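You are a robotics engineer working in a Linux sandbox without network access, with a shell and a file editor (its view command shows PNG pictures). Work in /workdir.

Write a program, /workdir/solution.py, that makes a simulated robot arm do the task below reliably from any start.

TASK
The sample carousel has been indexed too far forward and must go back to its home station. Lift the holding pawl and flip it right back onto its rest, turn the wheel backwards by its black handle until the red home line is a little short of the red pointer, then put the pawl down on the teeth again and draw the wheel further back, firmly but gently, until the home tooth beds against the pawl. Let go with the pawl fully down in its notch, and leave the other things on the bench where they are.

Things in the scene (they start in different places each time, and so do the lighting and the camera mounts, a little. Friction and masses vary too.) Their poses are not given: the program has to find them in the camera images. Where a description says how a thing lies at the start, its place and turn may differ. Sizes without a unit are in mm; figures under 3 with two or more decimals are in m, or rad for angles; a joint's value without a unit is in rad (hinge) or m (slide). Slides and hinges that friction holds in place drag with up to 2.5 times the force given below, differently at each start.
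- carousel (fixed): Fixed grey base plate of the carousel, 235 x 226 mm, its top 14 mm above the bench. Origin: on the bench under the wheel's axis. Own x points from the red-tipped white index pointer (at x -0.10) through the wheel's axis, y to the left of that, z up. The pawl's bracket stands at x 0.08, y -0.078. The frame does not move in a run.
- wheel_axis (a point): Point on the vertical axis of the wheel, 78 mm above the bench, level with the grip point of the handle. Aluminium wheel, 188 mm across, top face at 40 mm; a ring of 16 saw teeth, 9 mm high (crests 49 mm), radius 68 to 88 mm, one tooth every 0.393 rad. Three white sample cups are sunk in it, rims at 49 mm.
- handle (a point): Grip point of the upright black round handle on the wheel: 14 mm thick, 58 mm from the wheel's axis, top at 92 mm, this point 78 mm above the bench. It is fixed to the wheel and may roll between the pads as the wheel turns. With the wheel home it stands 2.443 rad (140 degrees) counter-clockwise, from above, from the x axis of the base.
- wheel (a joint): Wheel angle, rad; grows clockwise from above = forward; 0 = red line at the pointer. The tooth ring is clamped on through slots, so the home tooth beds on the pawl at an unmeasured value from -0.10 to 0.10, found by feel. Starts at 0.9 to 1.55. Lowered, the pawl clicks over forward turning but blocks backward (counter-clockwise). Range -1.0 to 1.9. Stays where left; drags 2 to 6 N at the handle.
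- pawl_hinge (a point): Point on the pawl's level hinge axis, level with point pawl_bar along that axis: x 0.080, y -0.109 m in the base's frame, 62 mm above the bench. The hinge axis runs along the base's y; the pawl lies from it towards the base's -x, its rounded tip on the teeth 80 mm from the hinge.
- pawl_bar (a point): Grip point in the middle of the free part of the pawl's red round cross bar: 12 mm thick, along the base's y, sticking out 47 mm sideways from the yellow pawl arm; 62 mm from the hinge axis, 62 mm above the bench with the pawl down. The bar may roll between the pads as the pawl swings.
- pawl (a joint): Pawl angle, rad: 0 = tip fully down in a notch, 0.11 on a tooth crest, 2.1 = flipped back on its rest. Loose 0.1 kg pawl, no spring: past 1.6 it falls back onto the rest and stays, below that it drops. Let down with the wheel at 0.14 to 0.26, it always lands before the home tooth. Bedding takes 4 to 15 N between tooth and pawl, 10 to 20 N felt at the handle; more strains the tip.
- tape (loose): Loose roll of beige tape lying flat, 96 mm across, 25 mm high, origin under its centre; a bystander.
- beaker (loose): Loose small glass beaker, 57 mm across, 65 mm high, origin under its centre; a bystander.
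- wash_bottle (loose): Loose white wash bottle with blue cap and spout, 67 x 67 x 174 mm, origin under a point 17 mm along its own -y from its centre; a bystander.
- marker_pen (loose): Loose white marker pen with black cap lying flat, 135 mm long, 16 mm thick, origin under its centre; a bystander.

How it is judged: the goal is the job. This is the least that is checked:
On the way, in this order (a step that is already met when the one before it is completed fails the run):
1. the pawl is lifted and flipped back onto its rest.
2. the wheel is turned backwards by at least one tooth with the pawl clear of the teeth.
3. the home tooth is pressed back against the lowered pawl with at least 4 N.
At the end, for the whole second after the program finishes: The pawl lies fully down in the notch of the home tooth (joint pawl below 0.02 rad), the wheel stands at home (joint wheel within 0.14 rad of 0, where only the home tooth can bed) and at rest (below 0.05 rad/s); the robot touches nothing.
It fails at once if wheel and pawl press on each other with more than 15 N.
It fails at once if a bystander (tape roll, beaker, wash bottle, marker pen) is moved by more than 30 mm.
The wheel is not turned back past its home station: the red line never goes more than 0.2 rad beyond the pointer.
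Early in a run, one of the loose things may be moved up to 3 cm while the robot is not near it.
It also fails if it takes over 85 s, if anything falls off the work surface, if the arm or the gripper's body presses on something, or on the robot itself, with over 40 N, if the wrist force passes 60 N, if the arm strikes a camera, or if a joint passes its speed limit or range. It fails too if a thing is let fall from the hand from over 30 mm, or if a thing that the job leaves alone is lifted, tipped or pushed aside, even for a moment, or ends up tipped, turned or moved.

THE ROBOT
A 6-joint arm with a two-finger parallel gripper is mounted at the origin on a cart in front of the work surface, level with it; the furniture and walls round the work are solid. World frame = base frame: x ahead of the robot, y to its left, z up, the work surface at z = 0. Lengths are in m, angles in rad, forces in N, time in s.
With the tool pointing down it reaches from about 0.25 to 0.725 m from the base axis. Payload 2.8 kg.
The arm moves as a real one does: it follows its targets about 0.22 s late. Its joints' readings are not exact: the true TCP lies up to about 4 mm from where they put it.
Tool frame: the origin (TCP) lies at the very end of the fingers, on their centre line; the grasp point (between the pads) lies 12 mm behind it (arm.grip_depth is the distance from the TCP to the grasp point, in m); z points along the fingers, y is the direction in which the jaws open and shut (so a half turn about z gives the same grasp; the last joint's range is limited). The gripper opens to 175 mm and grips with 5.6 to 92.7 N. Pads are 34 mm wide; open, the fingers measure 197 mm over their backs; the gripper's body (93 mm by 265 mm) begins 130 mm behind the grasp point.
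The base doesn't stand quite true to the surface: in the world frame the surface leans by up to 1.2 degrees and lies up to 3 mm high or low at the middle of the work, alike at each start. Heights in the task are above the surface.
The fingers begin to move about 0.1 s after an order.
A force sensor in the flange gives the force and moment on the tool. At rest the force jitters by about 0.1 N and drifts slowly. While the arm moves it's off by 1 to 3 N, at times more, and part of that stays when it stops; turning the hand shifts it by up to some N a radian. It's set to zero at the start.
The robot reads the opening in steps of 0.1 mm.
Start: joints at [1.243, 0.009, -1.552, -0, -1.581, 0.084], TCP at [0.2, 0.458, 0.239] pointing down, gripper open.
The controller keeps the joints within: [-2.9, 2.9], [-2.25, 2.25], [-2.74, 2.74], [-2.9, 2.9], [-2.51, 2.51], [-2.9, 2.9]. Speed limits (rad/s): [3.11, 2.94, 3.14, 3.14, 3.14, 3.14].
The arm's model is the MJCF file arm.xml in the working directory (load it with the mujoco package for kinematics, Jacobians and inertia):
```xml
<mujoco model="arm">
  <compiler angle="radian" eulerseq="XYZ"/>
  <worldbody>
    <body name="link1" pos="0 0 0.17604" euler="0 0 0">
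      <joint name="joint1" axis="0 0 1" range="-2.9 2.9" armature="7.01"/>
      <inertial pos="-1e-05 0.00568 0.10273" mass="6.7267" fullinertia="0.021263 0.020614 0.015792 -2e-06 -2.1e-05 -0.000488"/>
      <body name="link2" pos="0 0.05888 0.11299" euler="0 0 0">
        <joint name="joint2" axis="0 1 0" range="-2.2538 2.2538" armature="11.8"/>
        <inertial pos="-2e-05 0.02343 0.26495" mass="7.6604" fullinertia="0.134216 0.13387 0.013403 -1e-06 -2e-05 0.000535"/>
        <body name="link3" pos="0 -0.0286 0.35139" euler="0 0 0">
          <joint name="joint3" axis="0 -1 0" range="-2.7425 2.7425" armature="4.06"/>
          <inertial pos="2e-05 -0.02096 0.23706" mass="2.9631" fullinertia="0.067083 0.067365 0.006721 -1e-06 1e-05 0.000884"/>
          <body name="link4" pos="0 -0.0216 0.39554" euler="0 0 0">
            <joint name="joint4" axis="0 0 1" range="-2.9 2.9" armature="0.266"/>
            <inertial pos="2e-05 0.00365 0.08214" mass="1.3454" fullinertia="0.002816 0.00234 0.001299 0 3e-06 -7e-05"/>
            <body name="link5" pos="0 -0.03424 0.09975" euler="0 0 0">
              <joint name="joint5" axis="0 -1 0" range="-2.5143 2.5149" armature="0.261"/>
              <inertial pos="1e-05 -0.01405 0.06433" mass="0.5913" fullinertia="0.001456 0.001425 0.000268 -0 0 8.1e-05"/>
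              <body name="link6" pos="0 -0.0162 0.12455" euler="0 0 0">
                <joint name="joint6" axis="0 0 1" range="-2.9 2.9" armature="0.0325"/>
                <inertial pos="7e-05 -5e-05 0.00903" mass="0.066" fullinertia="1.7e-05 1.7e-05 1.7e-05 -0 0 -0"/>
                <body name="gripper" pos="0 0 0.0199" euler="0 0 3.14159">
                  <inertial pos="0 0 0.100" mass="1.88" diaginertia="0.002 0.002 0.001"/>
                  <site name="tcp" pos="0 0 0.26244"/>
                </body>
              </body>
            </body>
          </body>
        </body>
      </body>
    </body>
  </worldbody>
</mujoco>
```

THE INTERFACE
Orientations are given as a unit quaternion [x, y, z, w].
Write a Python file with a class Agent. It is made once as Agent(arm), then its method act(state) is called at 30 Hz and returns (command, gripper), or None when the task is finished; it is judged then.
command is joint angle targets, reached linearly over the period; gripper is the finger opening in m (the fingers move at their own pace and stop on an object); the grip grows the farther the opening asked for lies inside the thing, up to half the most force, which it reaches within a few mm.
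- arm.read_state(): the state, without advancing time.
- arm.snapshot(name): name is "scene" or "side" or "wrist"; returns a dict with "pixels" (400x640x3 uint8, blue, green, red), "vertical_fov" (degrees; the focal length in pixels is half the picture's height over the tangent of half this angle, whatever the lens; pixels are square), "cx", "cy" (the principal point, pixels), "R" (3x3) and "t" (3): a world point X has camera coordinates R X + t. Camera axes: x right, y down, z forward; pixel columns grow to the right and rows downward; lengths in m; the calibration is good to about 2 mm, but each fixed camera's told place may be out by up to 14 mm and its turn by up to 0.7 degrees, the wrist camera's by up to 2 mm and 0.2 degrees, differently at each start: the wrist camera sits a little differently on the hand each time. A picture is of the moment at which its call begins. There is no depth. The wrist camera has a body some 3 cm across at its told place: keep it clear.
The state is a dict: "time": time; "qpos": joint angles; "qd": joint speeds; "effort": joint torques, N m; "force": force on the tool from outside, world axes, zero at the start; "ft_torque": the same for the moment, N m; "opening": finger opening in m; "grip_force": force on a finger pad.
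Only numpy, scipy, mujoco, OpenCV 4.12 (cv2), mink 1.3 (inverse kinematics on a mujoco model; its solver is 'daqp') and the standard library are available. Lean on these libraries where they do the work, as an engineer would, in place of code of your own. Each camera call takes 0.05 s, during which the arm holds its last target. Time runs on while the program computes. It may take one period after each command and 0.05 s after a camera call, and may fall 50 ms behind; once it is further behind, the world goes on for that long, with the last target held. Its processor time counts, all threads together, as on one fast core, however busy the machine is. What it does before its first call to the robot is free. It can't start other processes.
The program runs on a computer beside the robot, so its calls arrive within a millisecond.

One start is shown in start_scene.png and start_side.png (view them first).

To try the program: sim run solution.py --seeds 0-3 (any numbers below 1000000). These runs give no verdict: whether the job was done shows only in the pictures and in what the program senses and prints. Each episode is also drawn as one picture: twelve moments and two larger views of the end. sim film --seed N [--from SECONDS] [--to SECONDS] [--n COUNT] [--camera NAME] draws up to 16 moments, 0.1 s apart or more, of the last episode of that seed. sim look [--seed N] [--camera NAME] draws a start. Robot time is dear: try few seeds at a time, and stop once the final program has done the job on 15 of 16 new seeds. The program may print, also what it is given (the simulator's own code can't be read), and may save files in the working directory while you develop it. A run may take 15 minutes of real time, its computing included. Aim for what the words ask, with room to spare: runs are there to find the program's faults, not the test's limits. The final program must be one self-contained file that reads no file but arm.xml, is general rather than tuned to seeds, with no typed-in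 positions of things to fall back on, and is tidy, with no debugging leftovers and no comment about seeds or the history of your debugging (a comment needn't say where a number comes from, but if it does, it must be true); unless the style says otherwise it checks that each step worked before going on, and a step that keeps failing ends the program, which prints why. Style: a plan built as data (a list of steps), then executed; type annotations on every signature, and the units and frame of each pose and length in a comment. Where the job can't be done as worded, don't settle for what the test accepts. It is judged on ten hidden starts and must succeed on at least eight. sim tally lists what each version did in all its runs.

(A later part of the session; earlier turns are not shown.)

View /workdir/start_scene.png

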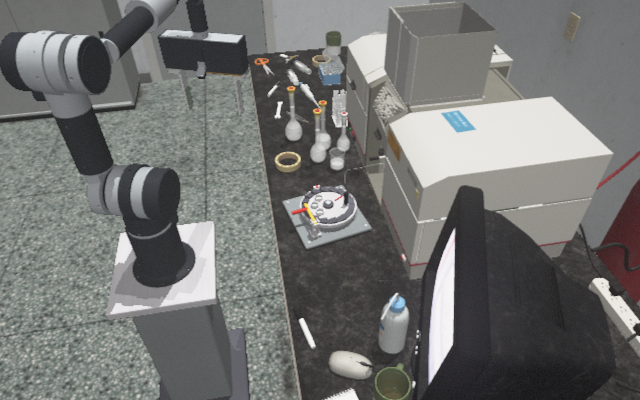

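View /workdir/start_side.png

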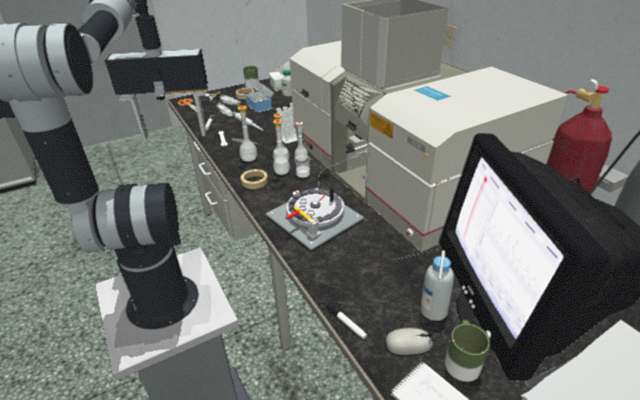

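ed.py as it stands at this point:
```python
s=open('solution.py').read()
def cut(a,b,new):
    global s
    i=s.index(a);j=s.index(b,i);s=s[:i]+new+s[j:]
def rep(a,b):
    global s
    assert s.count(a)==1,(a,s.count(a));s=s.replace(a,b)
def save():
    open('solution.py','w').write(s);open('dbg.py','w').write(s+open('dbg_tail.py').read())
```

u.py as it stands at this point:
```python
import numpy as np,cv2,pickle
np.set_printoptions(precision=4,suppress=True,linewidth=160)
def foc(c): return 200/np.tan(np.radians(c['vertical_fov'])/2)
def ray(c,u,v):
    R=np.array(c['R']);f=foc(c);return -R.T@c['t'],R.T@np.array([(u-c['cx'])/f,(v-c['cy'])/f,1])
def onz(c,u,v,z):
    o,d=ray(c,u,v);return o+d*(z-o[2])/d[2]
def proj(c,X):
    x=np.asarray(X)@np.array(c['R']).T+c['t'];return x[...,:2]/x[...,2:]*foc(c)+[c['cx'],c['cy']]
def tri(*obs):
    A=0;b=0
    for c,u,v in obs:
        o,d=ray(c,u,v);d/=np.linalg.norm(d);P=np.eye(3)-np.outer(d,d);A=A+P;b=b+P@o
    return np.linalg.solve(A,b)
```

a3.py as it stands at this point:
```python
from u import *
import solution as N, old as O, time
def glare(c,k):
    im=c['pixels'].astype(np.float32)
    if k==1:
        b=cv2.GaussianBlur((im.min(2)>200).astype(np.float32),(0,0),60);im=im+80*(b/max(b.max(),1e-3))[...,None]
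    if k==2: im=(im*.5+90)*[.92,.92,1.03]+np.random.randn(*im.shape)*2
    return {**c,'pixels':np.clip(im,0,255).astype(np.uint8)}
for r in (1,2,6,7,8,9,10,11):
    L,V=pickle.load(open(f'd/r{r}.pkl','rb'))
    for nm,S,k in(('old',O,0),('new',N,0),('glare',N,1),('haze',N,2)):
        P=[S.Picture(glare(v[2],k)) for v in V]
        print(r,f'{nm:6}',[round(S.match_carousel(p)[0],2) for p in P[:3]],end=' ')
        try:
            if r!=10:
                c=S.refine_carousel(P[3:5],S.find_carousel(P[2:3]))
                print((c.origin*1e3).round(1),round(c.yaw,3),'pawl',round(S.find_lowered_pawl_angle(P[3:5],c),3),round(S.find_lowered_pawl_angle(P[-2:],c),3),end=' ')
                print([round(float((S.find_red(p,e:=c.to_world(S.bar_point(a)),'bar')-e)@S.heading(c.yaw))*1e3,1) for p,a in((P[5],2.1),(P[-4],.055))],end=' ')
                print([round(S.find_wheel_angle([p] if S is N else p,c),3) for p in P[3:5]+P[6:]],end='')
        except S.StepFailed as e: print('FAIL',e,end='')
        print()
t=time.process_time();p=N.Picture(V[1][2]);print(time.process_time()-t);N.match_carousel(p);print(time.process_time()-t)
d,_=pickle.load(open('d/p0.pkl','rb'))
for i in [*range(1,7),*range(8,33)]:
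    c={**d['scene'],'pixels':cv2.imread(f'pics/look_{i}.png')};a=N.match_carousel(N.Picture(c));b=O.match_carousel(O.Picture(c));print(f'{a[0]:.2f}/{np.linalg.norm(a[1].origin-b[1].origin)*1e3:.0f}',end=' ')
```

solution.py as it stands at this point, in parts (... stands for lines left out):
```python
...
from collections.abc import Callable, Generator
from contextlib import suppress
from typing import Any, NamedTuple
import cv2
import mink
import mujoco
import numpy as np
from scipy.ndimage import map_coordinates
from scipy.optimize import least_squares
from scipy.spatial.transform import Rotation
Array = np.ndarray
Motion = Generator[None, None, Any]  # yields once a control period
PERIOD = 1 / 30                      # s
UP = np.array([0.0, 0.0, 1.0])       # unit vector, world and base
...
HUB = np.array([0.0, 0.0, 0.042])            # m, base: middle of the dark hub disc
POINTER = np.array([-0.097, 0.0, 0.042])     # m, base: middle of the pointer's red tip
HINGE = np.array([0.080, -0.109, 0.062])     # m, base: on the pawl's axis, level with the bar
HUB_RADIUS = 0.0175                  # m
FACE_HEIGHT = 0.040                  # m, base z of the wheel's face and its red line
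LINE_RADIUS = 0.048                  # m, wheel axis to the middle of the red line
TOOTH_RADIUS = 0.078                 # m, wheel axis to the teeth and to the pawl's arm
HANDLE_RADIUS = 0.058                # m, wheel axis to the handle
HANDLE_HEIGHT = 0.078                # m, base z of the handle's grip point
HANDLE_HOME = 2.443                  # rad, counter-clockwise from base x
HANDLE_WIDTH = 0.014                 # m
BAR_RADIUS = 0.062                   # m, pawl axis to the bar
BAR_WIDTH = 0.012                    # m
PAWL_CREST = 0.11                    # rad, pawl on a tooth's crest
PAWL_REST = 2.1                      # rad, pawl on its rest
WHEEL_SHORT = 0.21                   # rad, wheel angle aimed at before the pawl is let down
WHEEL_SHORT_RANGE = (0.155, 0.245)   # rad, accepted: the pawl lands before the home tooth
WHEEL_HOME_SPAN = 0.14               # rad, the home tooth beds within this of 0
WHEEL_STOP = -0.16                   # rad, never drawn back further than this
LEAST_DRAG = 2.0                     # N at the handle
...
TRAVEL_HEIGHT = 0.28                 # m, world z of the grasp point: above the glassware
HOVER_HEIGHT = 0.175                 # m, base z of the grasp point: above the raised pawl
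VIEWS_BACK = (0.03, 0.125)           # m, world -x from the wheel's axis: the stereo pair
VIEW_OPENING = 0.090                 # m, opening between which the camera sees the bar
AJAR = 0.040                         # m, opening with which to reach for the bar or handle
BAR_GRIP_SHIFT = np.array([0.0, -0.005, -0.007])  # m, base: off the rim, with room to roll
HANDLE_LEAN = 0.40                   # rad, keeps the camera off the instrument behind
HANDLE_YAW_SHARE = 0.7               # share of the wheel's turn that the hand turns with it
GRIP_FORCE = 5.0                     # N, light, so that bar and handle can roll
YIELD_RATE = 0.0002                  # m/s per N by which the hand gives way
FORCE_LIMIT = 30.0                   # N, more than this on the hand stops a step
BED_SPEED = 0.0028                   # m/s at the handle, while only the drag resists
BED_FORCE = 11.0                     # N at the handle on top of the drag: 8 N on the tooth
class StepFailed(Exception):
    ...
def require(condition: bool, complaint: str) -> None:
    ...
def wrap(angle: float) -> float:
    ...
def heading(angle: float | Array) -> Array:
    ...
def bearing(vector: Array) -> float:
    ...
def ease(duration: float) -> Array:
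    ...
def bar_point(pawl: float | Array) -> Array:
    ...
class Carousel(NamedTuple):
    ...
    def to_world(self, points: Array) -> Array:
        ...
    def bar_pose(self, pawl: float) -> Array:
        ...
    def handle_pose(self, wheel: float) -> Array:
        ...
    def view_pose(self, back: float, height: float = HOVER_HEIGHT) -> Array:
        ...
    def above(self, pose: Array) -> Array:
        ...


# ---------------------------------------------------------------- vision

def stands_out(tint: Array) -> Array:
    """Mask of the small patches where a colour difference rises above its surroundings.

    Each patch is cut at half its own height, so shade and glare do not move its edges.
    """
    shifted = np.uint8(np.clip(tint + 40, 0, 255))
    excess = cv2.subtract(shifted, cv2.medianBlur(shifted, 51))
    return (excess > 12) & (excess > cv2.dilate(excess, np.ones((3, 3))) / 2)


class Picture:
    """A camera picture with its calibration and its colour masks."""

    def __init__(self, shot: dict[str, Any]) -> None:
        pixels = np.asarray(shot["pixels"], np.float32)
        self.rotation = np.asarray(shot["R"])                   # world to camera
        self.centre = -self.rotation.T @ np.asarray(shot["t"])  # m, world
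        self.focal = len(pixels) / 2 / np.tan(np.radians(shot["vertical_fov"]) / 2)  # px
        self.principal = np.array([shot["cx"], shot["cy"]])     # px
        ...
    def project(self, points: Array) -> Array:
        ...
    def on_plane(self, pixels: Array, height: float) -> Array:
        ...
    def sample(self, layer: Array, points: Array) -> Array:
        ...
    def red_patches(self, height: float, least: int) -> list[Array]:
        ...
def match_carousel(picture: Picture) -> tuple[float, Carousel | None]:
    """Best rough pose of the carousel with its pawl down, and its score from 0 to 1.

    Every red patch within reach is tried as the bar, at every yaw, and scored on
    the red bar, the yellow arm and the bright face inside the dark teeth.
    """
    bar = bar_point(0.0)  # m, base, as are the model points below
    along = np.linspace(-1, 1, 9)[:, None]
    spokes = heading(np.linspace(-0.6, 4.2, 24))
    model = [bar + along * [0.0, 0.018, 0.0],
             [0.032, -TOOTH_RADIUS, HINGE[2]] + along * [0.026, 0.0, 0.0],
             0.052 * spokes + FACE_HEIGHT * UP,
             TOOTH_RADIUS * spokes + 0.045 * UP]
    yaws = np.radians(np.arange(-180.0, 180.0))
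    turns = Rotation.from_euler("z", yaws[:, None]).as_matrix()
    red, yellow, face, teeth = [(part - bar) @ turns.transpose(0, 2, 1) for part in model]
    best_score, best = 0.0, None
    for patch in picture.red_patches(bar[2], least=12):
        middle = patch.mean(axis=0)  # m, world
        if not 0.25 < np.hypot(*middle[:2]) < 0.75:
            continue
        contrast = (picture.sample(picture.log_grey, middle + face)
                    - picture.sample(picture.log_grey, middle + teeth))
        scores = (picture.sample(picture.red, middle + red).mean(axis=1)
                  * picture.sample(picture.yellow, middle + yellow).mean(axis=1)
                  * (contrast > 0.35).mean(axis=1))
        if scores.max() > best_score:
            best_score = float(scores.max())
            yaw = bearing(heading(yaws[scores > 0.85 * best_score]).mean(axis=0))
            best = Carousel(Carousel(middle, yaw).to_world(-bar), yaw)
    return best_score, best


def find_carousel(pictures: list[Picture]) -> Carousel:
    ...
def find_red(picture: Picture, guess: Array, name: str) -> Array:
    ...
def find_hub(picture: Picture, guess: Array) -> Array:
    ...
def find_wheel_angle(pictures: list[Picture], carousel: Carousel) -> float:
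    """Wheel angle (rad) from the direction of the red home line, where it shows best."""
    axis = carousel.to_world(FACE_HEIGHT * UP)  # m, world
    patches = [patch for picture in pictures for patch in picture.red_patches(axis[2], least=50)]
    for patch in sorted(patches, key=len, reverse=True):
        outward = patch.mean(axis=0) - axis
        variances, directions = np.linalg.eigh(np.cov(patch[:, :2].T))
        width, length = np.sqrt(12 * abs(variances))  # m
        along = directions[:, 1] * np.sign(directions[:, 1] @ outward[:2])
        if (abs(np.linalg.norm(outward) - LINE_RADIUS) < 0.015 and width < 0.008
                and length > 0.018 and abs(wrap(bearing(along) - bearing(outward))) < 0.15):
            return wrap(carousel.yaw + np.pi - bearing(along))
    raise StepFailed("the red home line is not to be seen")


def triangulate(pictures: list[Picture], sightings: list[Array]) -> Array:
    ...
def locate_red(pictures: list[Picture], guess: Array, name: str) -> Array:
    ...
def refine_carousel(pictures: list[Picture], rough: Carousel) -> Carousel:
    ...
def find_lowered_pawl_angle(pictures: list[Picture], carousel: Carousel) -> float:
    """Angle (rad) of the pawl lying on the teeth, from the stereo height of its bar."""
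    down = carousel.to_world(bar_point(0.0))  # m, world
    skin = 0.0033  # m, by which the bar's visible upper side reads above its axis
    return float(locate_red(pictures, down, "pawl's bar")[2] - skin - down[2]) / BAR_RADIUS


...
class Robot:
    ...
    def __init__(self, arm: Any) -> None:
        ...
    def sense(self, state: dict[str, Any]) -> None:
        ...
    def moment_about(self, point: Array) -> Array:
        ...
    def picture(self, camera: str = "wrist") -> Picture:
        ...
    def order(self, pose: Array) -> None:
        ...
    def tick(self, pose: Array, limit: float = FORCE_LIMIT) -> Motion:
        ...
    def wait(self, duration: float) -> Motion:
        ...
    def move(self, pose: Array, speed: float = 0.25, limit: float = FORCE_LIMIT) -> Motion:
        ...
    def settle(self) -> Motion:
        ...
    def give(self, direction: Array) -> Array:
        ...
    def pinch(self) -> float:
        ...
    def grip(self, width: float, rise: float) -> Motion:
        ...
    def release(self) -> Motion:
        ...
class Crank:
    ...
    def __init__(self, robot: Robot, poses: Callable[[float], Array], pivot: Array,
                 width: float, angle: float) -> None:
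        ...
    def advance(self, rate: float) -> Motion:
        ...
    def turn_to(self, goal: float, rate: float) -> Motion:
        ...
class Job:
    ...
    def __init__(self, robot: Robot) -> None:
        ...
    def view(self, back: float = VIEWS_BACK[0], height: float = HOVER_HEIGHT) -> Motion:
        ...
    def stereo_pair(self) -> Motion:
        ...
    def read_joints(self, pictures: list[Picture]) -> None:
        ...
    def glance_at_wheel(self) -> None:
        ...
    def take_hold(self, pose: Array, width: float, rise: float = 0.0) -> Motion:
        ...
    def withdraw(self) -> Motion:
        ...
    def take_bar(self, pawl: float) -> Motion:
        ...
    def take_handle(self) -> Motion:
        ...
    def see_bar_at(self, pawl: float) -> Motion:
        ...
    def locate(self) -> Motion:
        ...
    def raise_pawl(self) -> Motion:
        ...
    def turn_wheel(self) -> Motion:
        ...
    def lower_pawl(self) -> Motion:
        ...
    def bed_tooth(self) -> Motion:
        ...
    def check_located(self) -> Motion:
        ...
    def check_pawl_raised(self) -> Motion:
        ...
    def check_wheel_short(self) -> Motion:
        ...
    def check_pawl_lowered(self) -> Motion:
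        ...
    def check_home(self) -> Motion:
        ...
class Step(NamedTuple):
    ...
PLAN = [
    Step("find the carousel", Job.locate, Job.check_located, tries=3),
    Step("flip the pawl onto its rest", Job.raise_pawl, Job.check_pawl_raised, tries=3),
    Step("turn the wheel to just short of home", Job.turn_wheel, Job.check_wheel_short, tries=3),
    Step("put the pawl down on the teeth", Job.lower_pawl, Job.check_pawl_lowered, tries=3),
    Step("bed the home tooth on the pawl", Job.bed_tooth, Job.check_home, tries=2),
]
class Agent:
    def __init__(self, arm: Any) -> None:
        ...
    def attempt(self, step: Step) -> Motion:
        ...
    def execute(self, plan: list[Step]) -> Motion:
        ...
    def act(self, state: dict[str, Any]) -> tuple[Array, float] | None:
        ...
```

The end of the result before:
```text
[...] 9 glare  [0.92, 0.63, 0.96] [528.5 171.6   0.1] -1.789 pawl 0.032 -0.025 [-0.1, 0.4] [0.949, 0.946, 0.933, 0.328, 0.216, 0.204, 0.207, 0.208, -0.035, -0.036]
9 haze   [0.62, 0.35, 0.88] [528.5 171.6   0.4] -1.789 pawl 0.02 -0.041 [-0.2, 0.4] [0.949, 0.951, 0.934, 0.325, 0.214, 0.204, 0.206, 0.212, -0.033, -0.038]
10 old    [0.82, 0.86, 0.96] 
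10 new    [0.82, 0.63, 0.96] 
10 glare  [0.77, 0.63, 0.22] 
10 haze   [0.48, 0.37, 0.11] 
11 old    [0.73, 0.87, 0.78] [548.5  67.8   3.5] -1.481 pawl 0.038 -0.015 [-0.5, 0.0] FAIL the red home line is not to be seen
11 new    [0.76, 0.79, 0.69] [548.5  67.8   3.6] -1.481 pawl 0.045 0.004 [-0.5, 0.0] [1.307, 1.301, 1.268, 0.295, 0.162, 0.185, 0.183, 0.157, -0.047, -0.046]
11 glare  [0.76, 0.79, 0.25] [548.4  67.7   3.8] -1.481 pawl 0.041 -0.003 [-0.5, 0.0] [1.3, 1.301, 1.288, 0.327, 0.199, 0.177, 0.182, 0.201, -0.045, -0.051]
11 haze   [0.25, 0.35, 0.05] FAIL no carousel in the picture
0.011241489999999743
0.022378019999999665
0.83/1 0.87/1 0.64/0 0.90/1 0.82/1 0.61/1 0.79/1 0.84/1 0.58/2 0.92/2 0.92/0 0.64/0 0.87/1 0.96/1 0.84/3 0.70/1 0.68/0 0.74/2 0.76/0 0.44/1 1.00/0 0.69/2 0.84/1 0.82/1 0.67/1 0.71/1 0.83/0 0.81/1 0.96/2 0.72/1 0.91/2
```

```bash
cd /workdir; python - <<'E'
from ed import *
rep('(contrast > 0.35)','(contrast > 0.15)')
cut('    Each patch is cut','\n\nclass Picture','''    Each patch is cut at half its own height, so shade and glare do not move its edges,
    and faint flare beside a strong patch is left out.
    """
    shifted = np.uint8(np.clip(tint + 40, 0, 255))
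    excess = cv2.subtract(shifted, cv2.medianBlur(shifted, 51))
    edge = cv2.dilate(excess, np.ones((3, 3))) / 2
    flare = cv2.dilate(excess, np.ones((15, 15))) / 4
    return excess > np.maximum(np.maximum(edge, flare), 12)
''')
rep('skin = 0.0033','skin = 0.0028')
save()
from u import *
import solution as S
out=[]
for r,idx in((11,(3,6,8,-3,-2)),(1,(3,5,8,-4,-2)),(7,(3,5,8,-4,-2))):
  L,V=pickle.load(open(f'd/r{r}.pkl','rb'));row=[]
  for i in idx:
    c=V[i][2];p=S.Picture(c);o=c['pixels'].copy();o[p.red>0]=(255,0,255);o[p.yellow>0]=(0,255,0);row.append(cv2.resize(o[:320,180:440],None,fx=1.45,fy=1.45))
  out.append(np.hstack(row))
cv2.imwrite('m.png',np.vstack(out))
E
python a3.py | grep -v old
```

View /workdir/m.png

```text
1 new    [0.96, 0.75, 1.0] [533.9   8.6   4.4] -1.556 pawl 0.03 -0.009 [-0.5, -0.3] [1.41, 1.41, 1.407, 0.304, 0.212, 0.199, 0.201, 0.209, 0.086, 0.077]
1 glare  [0.92, 0.75, 1.0] [533.9   8.6   3.9] -1.557 pawl 0.038 -0.001 [-0.3, -0.1] [1.412, 1.405, 1.407, 0.297, 0.212, 0.198, 0.203, 0.207, 0.089, 0.076]
1 haze   [0.83, 0.59, 0.88] [533.8   8.6   4.4] -1.556 pawl 0.024 0.002 [-0.4, -0.2] [1.408, 1.404, 1.408, 0.301, 0.21, 0.198, 0.202, 0.206, 0.089, 0.079]
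2 new    [0.97, 0.95, 1.0] [507.2 -40.7   4.9] -1.165 pawl 0.036 0.003 [-0.5, -0.0] [1.304, 1.303, 1.304, 0.317, 0.207, 0.196, 0.194, 0.208, 0.0, 0.007]
2 glare  [0.97, 0.95, 1.0] [507.2 -40.7   4.7] -1.165 pawl 0.042 0.009 [-0.4, 0.1] [1.304, 1.304, 1.305, 0.317, 0.207, 0.196, 0.195, 0.208, 0.002, 0.007]
2 haze   [0.71, 0.87, 0.96] [507.2 -40.7   5. ] -1.165 pawl 0.038 -0.004 [-0.5, -0.0] [1.306, 1.303, 1.304, 0.318, 0.211, 0.198, 0.193, 0.201, -0.005, 0.004]
6 new    [0.78, 0.94, 1.0] [552.1 -81.    6.8] -1.48 pawl 0.078 -0.004 [-0.6, -0.1] [1.047, 1.042, 1.043, 0.312, 0.21, 0.192, 0.194, 0.211, -0.024, -0.025]
6 glare  [0.77, 0.94, 1.0] [552.1 -81.    6.7] -1.48 pawl 0.079 -0.003 [-0.6, -0.1] [1.045, 1.043, 1.04, 0.312, 0.206, 0.196, 0.198, 0.205, -0.021, -0.024]
6 haze   [0.87, 0.82, 1.0] [552.  -81.    6.7] -1.48 pawl 0.074 -0.002 [-0.5, 0.1] [1.046, 1.04, 1.043, 0.316, 0.215, 0.19, 0.198, 0.21, -0.024, -0.027]
7 new    [0.61, 0.92, 1.0] [527.  189.6   0.7] -1.214 pawl 0.072 0.001 [-0.6, -0.1] [1.11, 1.104, 1.097, 0.312, 0.197, 0.182, 0.18, 0.196, 0.047, 0.038]
7 glare  [0.62, 0.92, 0.96] [527.  189.6   0.8] -1.214 pawl 0.075 0.001 [-0.6, -0.1] [1.11, 1.108, 1.097, 0.312, 0.197, 0.18, 0.178, 0.196, 0.047, 0.038]
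7 haze   [0.49, 0.8, 0.96] [527.  189.6   0.7] -1.214 pawl 0.074 -0.001 [-0.7, -0.2] [1.11, 1.108, 1.097, 0.311, 0.207, 0.184, 0.183, 0.198, 0.047, 0.037]
8 new    [0.74, 0.55, 0.96] [523.5 196.6   1.5] -1.223 pawl 0.048 0.005 [-0.4, 0.3] [1.263, 1.266, 1.219, 0.325, 0.208, 0.197, 0.202, 0.19, -0.073, -0.075]
8 glare  [0.74, 0.55, 0.92] [523.4 196.6   1.7] -1.224 pawl 0.047 0.001 [-0.4, 0.3] [1.261, 1.255, 1.22, 0.325, 0.207, 0.197, 0.205, 0.19, -0.074, -0.075]
8 haze   [0.82, 0.41, 0.96] [523.5 196.6   1.8] -1.224 pawl 0.036 0.001 [-0.4, 0.3] [1.264, 1.263, 1.22, 0.33, 0.205, 0.195, 0.204, 0.197, -0.076, -0.076]
9 new    [0.96, 0.66, 0.96] [528.5 171.6   0.4] -1.789 pawl 0.036 -0.021 [-0.2, 0.4] [0.948, 0.948, 0.933, 0.328, 0.215, 0.205, 0.207, 0.211, -0.035, -0.034]
9 glare  [0.96, 0.66, 0.96] [528.5 171.6   0.1] -1.789 pawl 0.04 -0.017 [-0.1, 0.4] [0.949, 0.946, 0.933, 0.328, 0.216, 0.204, 0.207, 0.208, -0.035, -0.036]
9 haze   [0.92, 0.69, 0.96] [528.5 171.6   0.3] -1.789 pawl 0.034 -0.025 [-0.2, 0.5] [0.953, 0.946, 0.937, 0.326, 0.223, 0.203, 0.21, 0.212, -0.037, -0.036]
10 new    [0.89, 0.75, 0.96] 
10 glare  [0.86, 0.73, 0.96] 
10 haze   [0.81, 0.65, 0.96] 
11 new    [0.8, 0.83, 0.94] [548.5  67.8   3.6] -1.481 pawl 0.054 0.015 [-0.5, 0.0] [1.306, 1.301, 1.268, 0.294, 0.161, 0.185, 0.183, 0.157, -0.047, -0.046]
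11 glare  [0.8, 0.83, 0.54] [548.4  67.7   3.8] -1.481 pawl 0.05 0.007 [-0.5, 0.0] [1.3, 1.301, 1.288, 0.326, 0.199, 0.177, 0.181, 0.2, -0.045, -0.051]
11 haze   [0.8, 0.67, 0.75] [548.5  67.8   3.4] -1.481 pawl 0.096 0.044 [-0.6, 0.0] FAIL the red home line is not to be seen
0.009876419999999442
0.018142519999999607
0.96/4 0.91/1 0.68/0 0.92/3 0.86/1 0.69/3 0.79/1 0.88/1 0.63/2 0.92/2 1.00/2 0.71/1 0.92/3 1.00/1 0.89/2 0.73/1 0.72/0 0.77/1 0.76/3 0.50/1 1.00/1 0.73/2 0.88/2 0.83/1 0.70/2 0.79/1 0.86/0 0.83/2 0.96/3 0.75/2 0.91/1
```

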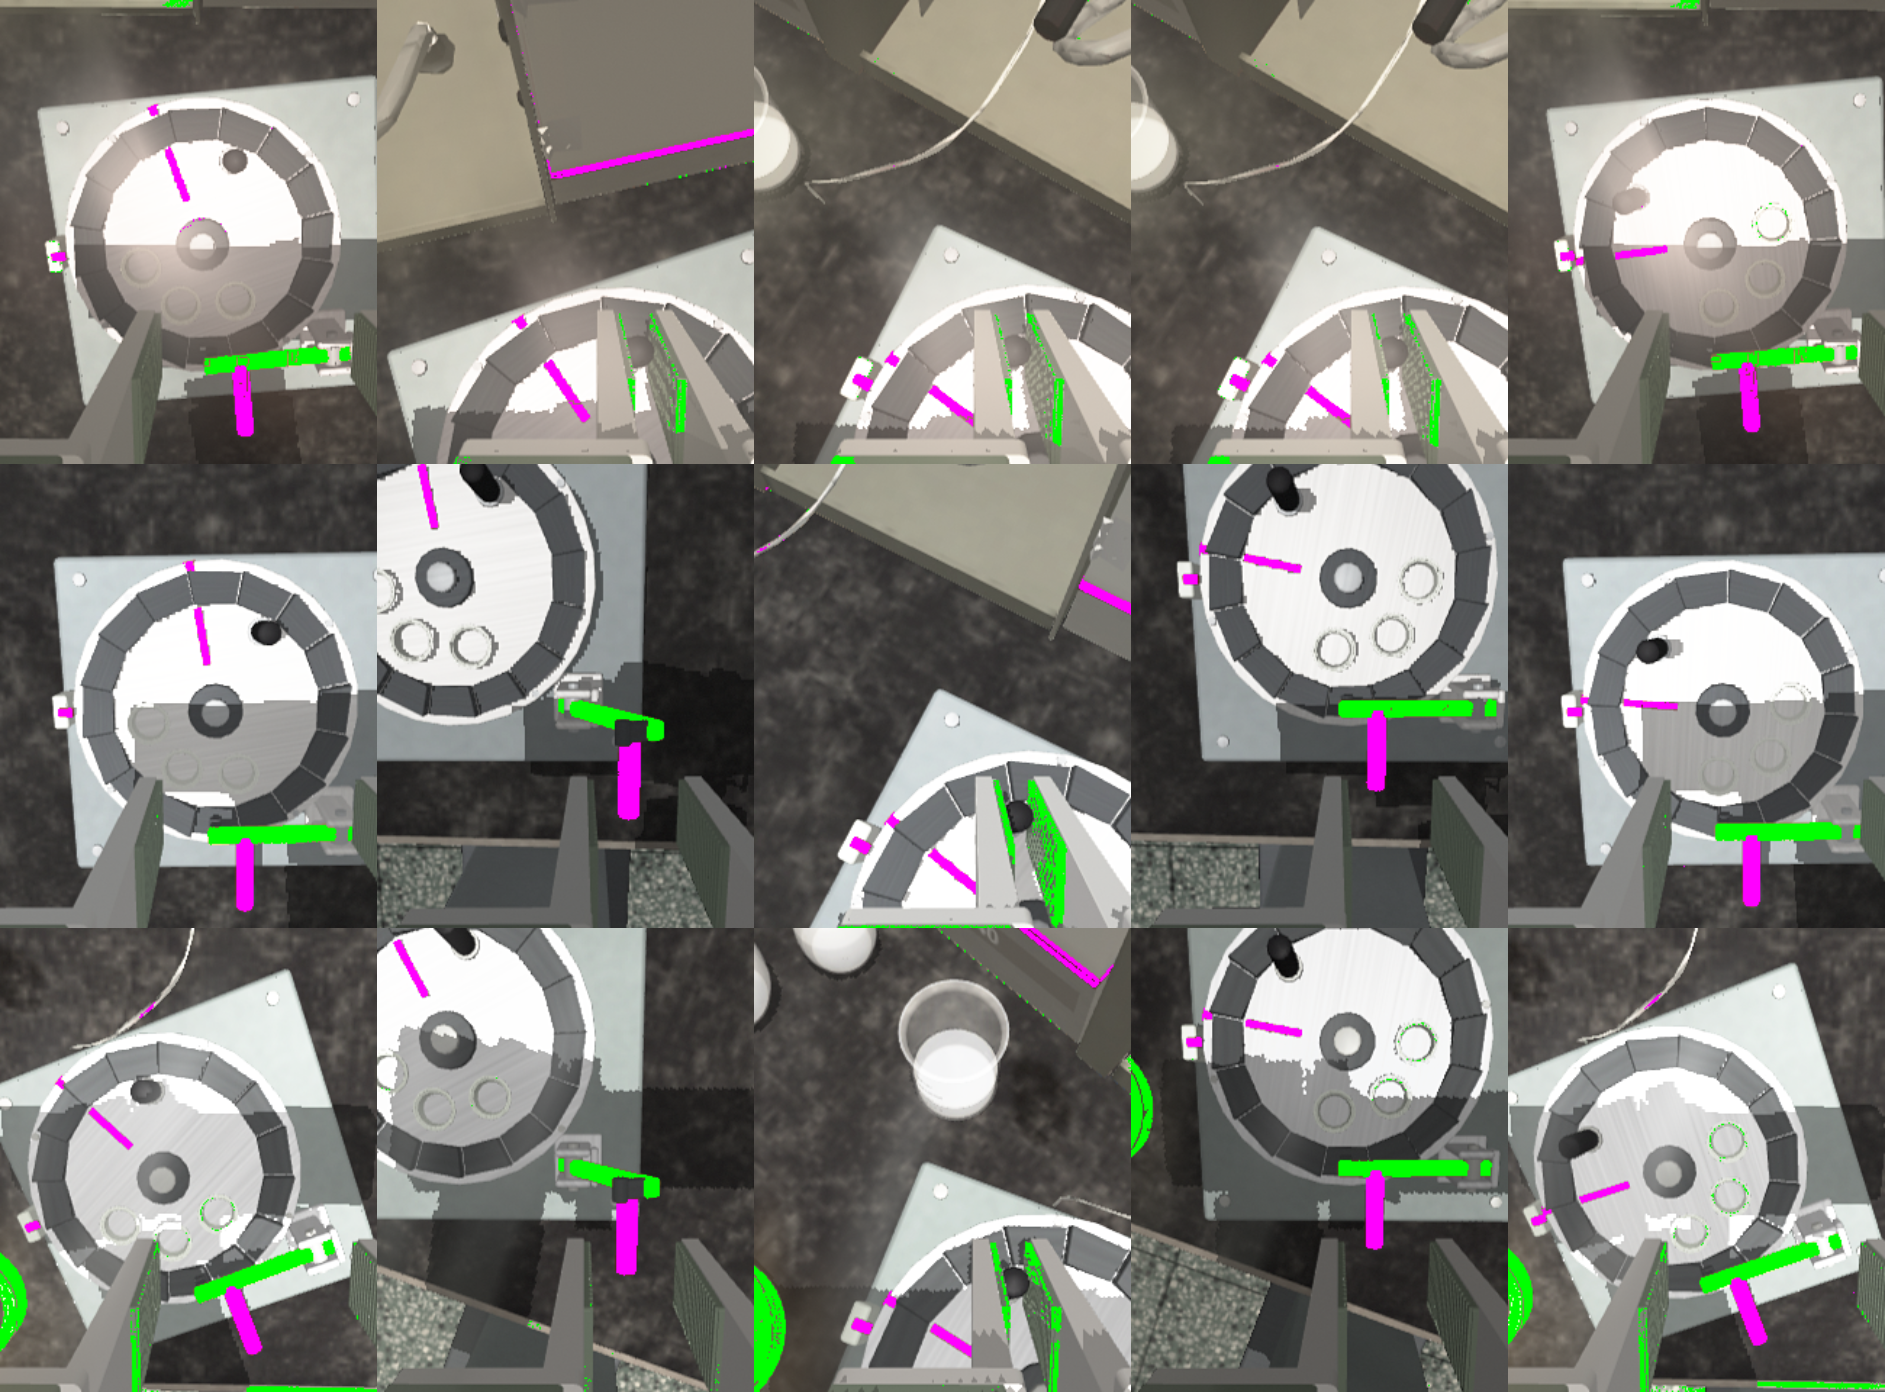

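```bash
cd /workdir; python - <<'E'
from ed import *
rep('from the direction of the red home line, where it shows best','from the place and direction of the red line, where it shows best')
rep('''        if (abs(np.linalg.norm(outward)''','''        skew = wrap(bearing(along) - bearing(outward))  # rad
        if (abs(np.linalg.norm(outward)''')
rep('abs(wrap(bearing(along) - bearing(outward))) < 0.15','abs(skew) < 0.15')
rep('np.pi - bearing(along))','np.pi - bearing(outward) - skew / 2)')
save()
E
python a3.py | grep "new\|glare" | sed 's/\[.*\] \[/[/'; awk 'length>100' solution.py
```

```text
1 new    [1.407, 1.409, 1.416, 0.308, 0.216, 0.198, 0.2, 0.213, 0.086, 0.077]
1 glare  [1.407, 1.407, 1.415, 0.304, 0.215, 0.197, 0.2, 0.211, 0.086, 0.076]
2 new    [1.305, 1.306, 1.311, 0.312, 0.203, 0.193, 0.19, 0.203, 0.005, 0.004]
2 glare  [1.305, 1.307, 1.311, 0.312, 0.203, 0.194, 0.19, 0.203, 0.008, 0.004]
6 new    [1.047, 1.048, 1.041, 0.303, 0.197, 0.193, 0.194, 0.198, -0.022, -0.027]
6 glare  [1.045, 1.048, 1.04, 0.302, 0.195, 0.195, 0.196, 0.195, -0.021, -0.026]
7 new    [1.108, 1.108, 1.098, 0.299, 0.184, 0.181, 0.175, 0.182, 0.047, 0.036]
7 glare  [1.108, 1.109, 1.097, 0.299, 0.184, 0.18, 0.174, 0.182, 0.047, 0.036]
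8 new    [1.262, 1.267, 1.229, 0.312, 0.193, 0.197, 0.19, 0.172, -0.071, -0.077]
8 glare  [1.262, 1.26, 1.229, 0.311, 0.193, 0.197, 0.192, 0.172, -0.071, -0.077]
9 new    [0.948, 0.952, 0.95, 0.328, 0.215, 0.205, 0.211, 0.212, -0.033, -0.037]
9 glare  [0.949, 0.95, 0.95, 0.329, 0.216, 0.206, 0.211, 0.21, -0.034, -0.038]
10 new    [0.89, 0.75, 0.96] 
10 glare  [0.86, 0.73, 0.96] 
11 new    [1.305, 1.307, 1.286, 0.304, 0.174, 0.184, 0.182, 0.171, -0.045, -0.049]
11 glare  [1.301, 1.306, 1.296, 0.319, 0.191, 0.179, 0.181, 0.191, -0.044, -0.051]
```

```bash
cd /workdir; F="drawn\|find the carousel: done\|rest: done\|teeth: done\|printed"; sim run solution.py --seeds 3000-3006 | tee f1.log | grep -v "$F"; sim tally | tail -1
```

```text
seed 3000: ran (62.02 s)
  peaks (forces smoothed over 0.04 s; joint_speed as a share of its limit): {'wrist_N': 15.11, 'joint_speed': 0.37}
    turn the wheel to just short of home: done at 30 s, wheel at 0.194 rad
    bedded with 14.7 N at the handle, of which 4.7 N is drag
    bed the home tooth on the pawl: done at 61 s, wheel at -0.073 rad
    Finished, with the pawl seen at -0.00 rad.
seed 3001: ran (58.92 s)
  peaks (forces smoothed over 0.04 s; joint_speed as a share of its limit): {'wrist_N': 15.61, 'joint_speed': 0.32}
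    turn the wheel to just short of home: done at 30 s, wheel at 0.205 rad
    bedded with 13.8 N at the handle, of which 3.4 N is drag
    bed the home tooth on the pawl: done at 58 s, wheel at 0.031 rad
    Finished, with the pawl seen at -0.00 rad.
seed 3002: ran (58.72 s)
  peaks (forces smoothed over 0.04 s; joint_speed as a share of its limit): {'wrist_N': 13.9, 'joint_speed': 0.31}
    turn the wheel to just short of home: done at 30 s, wheel at 0.196 rad
    bedded with 15.1 N at the handle, of which 5.0 N is drag
    bed the home tooth on the pawl: done at 57 s, wheel at 0.075 rad
    Finished, with the pawl seen at -0.00 rad.
seed 3003: ran (59.25 s)
  peaks (forces smoothed over 0.04 s; joint_speed as a share of its limit): {'wrist_N': 14.6, 'joint_speed': 0.36}
    turn the wheel to just short of home: done at 30 s, wheel at 0.195 rad
    bedded with 13.3 N at the handle, of which 3.0 N is drag
    bed the home tooth on the pawl: done at 58 s, wheel at 0.037 rad
    Finished, with the pawl seen at 0.02 rad.
seed 3004: ran (60.55 s)
  peaks (forces smoothed over 0.04 s; joint_speed as a share of its limit): {'wrist_N': 17.27, 'joint_speed': 0.32}
    turn the wheel to just short of home: done at 30 s, wheel at 0.189 rad
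    bedded with 14.2 N at the handle, of which 4.1 N is drag
    bed the home tooth on the pawl: done at 59 s, wheel at -0.074 rad
    Finished, with the pawl seen at -0.02 rad.
seed 3005: ran (59.78 s)
  peaks (forces smoothed over 0.04 s; joint_speed as a share of its limit): {'wrist_N': 14.16, 'joint_speed': 0.38}
    turn the wheel to just short of home: done at 31 s, wheel at 0.200 rad
    bedded with 14.2 N at the handle, of which 3.8 N is drag
    bed the home tooth on the pawl: done at 58 s, wheel at 0.064 rad
    Finished, with the pawl seen at -0.01 rad.
seed 3006: ran (60.25 s)
  peaks (forces smoothed over 0.04 s; joint_speed as a share of its limit): {'wrist_N': 15.58, 'joint_speed': 0.34}
    turn the wheel to just short of home: done at 30 s, wheel at 0.205 rad
    bedded with 16.0 N at the handle, of which 5.6 N is drag
    bed the home tooth on the pawl: done at 59 s, wheel at -0.019 rad
    Finished, with the pawl seen at -0.00 rad.
7 run
version 12, solution.py as it stands: 7 runs, on seeds 3000-3006; peak wrist force 17 N, highest fall 0 mm, largest shift of a thing to be left alone 0 mm
```

```bash
cd /workdir; F="drawn\|find the carousel: done\|rest: done\|teeth: done\|printed"; sim run solution.py --seeds 3007-3015 | tee f2.log | grep -v "$F"; sim tally; python - <<'E'
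import cv2,glob,numpy as np
ims=[cv2.putText(cv2.imread(glob.glob(f'pics/film_*_{s}.png')[0])[675:975,60:510].copy(),str(s),(5,25),0,.8,(0,255,255),2) for s in range(3000,3016)]
cv2.imwrite('m.png',np.vstack([np.hstack(ims[k:k+4]) for k in range(0,16,4)]))
import ast
t=ast.parse(open('solution.py').read())
print([f.name for f in ast.walk(t) if isinstance(f,ast.FunctionDef) and (f.returns is None or any(a.annotation is None and a.arg!='self' for a in f.args.args))])
E
mkdir -p dev; mv a?.py dbg*.py ed.py old.py probe?.py show.py summ.py u.py m2.png d f?.log dev/; ls
```

View /workdir/m.png

```text
seed 3007: ran (63.15 s)
  peaks (forces smoothed over 0.04 s; joint_speed as a share of its limit): {'wrist_N': 18.37, 'joint_speed': 0.37}
    turn the wheel to just short of home: done at 31 s, wheel at 0.207 rad
    bedded with 13.3 N at the handle, of which 3.5 N is drag
    bed the home tooth on the pawl: done at 62 s, wheel at -0.028 rad
    Finished, with the pawl seen at -0.02 rad.
seed 3008: ran (59.42 s)
  peaks (forces smoothed over 0.04 s; joint_speed as a share of its limit): {'wrist_N': 15.83, 'joint_speed': 0.32}
    turn the wheel to just short of home: done at 30 s, wheel at 0.204 rad
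    bedded with 12.5 N at the handle, of which 2.3 N is drag
    bed the home tooth on the pawl: done at 58 s, wheel at 0.045 rad
    Finished, with the pawl seen at -0.02 rad.
seed 3009: ran (61.12 s)
  peaks (forces smoothed over 0.04 s; joint_speed as a share of its limit): {'wrist_N': 16.11, 'joint_speed': 0.36}
    turn the wheel to just short of home: done at 32 s, wheel at 0.204 rad
    bedded with 15.3 N at the handle, of which 5.3 N is drag
    bed the home tooth on the pawl: done at 60 s, wheel at 0.044 rad
    Finished, with the pawl seen at -0.01 rad.
seed 3010: ran (61.35 s)
  peaks (forces smoothed over 0.04 s; joint_speed as a share of its limit): {'wrist_N': 15.88, 'joint_speed': 0.35}
    turn the wheel to just short of home: done at 31 s, wheel at 0.205 rad
    bedded with 13.5 N at the handle, of which 3.5 N is drag
    bed the home tooth on the pawl: done at 60 s, wheel at -0.061 rad
    Finished, with the pawl seen at 0.01 rad.
seed 3011: ran (62.55 s)
  peaks (forces smoothed over 0.04 s; joint_speed as a share of its limit): {'wrist_N': 16.15, 'joint_speed': 0.36}
    turn the wheel to just short of home: done at 30 s, wheel at 0.217 rad
    bedded with 14.3 N at the handle, of which 4.2 N is drag
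    bed the home tooth on the pawl: done at 61 s, wheel at -0.100 rad
    Finished, with the pawl seen at 0.00 rad.
seed 3012: ran (60.62 s)
  peaks (forces smoothed over 0.04 s; joint_speed as a share of its limit): {'wrist_N': 17.39, 'joint_speed': 0.35}
    turn the wheel to just short of home: done at 31 s, wheel at 0.206 rad
    bedded with 13.9 N at the handle, of which 3.5 N is drag
    bed the home tooth on the pawl: done at 59 s, wheel at 0.030 rad
    Finished, with the pawl seen at 0.00 rad.
seed 3013: ran (61.48 s)
  peaks (forces smoothed over 0.04 s; joint_speed as a share of its limit): {'wrist_N': 18.63, 'joint_speed': 0.37}
    turn the wheel to just short of home: done at 31 s, wheel at 0.200 rad
    bedded with 13.7 N at the handle, of which 4.0 N is drag
    bed the home tooth on the pawl: done at 60 s, wheel at -0.051 rad
    Finished, with the pawl seen at 0.01 rad.
seed 3014: ran (61.32 s)
  peaks (forces smoothed over 0.04 s; joint_speed as a share of its limit): {'wrist_N': 13.76, 'joint_speed': 0.36}
    turn the wheel to just short of home: done at 31 s, wheel at 0.201 rad
    bedded with 13.5 N at the handle, of which 3.5 N is drag
    bed the home tooth on the pawl: done at 60 s, wheel at 0.056 rad
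    Finished, with the pawl seen at -0.03 rad.
seed 3015: ran (59.38 s)
  peaks (forces smoothed over 0.04 s; joint_speed as a share of its limit): {'wrist_N': 15.61, 'joint_speed': 0.33}
    turn the wheel to just short of home: done at 31 s, wheel at 0.191 rad
    bedded with 14.2 N at the handle, of which 3.7 N is drag
    bed the home tooth on the pawl: done at 58 s, wheel at 0.066 rad
    Finished, with the pawl seen at -0.02 rad.
9 run
version 1, probe0.py: 1 runs, on seeds 0; peak wrist force 0 N, highest fall 0 mm, largest shift of a thing to be left alone 0 mm
version 2, probe1.py: 1 runs, on seeds 0; peak wrist force 1 N, highest fall 0 mm, largest shift of a thing to be left alone 0 mm
version 3, dbg.py: 1 runs, on seeds 0; peak wrist force 33 N, highest fall 0 mm, largest shift of a thing to be left alone 0 mm
version 4, dbg.py: 1 runs, on seeds 0; peak wrist force 13 N, highest fall 0 mm, largest shift of a thing to be left alone 0 mm
version 5, dbg.py: 4 runs, on seeds 14-15,17,28; peak wrist force 20 N, highest fall 0 mm, largest shift of a thing to be left alone 1 mm
version 6, dbg.py: 2 runs, on seeds 17,19; peak wrist force 16 N, highest fall 0 mm, largest shift of a thing to be left alone 0 mm
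version 7, dbg.py: 2 runs, on seeds 15,28; peak wrist force 19 N, highest fall 0 mm, largest shift of a thing to be left alone 1 mm
version 8, solution.py: 16 runs, on seeds 1000-1015; peak wrist force 19 N, highest fall 0 mm, largest shift of a thing to be left alone 2 mm
version 9, dbg.py: 1 runs, on seeds 1015; peak wrist force 1 N, highest fall 0 mm, largest shift of a thing to be left alone 1 mm
version 10, solution.py: 7 runs, on seeds 1015,2000-2005; peak wrist force 18 N, highest fall 0 mm, largest shift of a thing to be left alone 2 mm
version 11, dbg.py: 1 runs, on seeds 2000; peak wrist force 16 N, highest fall 0 mm, largest shift of a thing to be left alone 2 mm
version 12, solution.py as it stands: 16 runs, on seeds 3000-3015; peak wrist force 19 N, highest fall 0 mm, largest shift of a thing to be left alone 2 mm
[]
arm.xml
dev
m.png
pics
solution.py
start_scene.png
start_side.png
```

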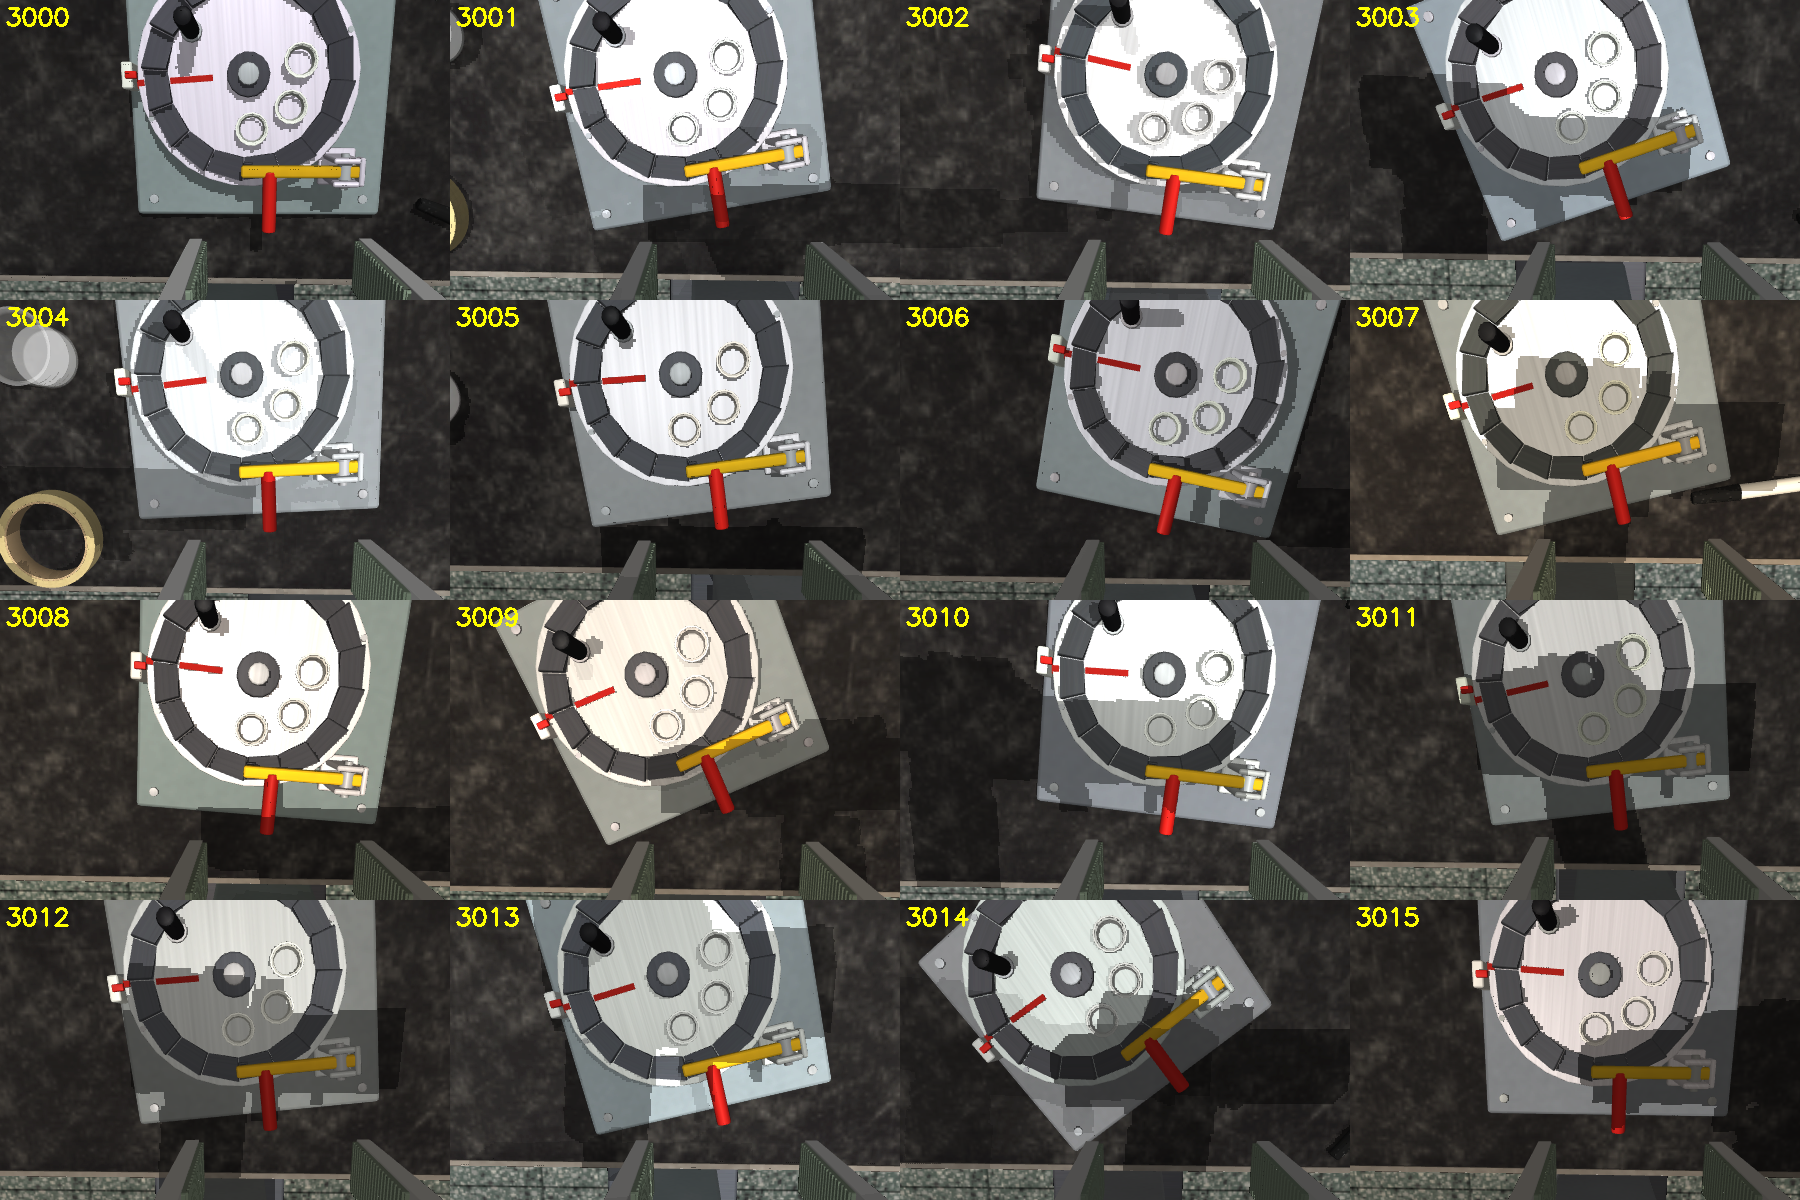

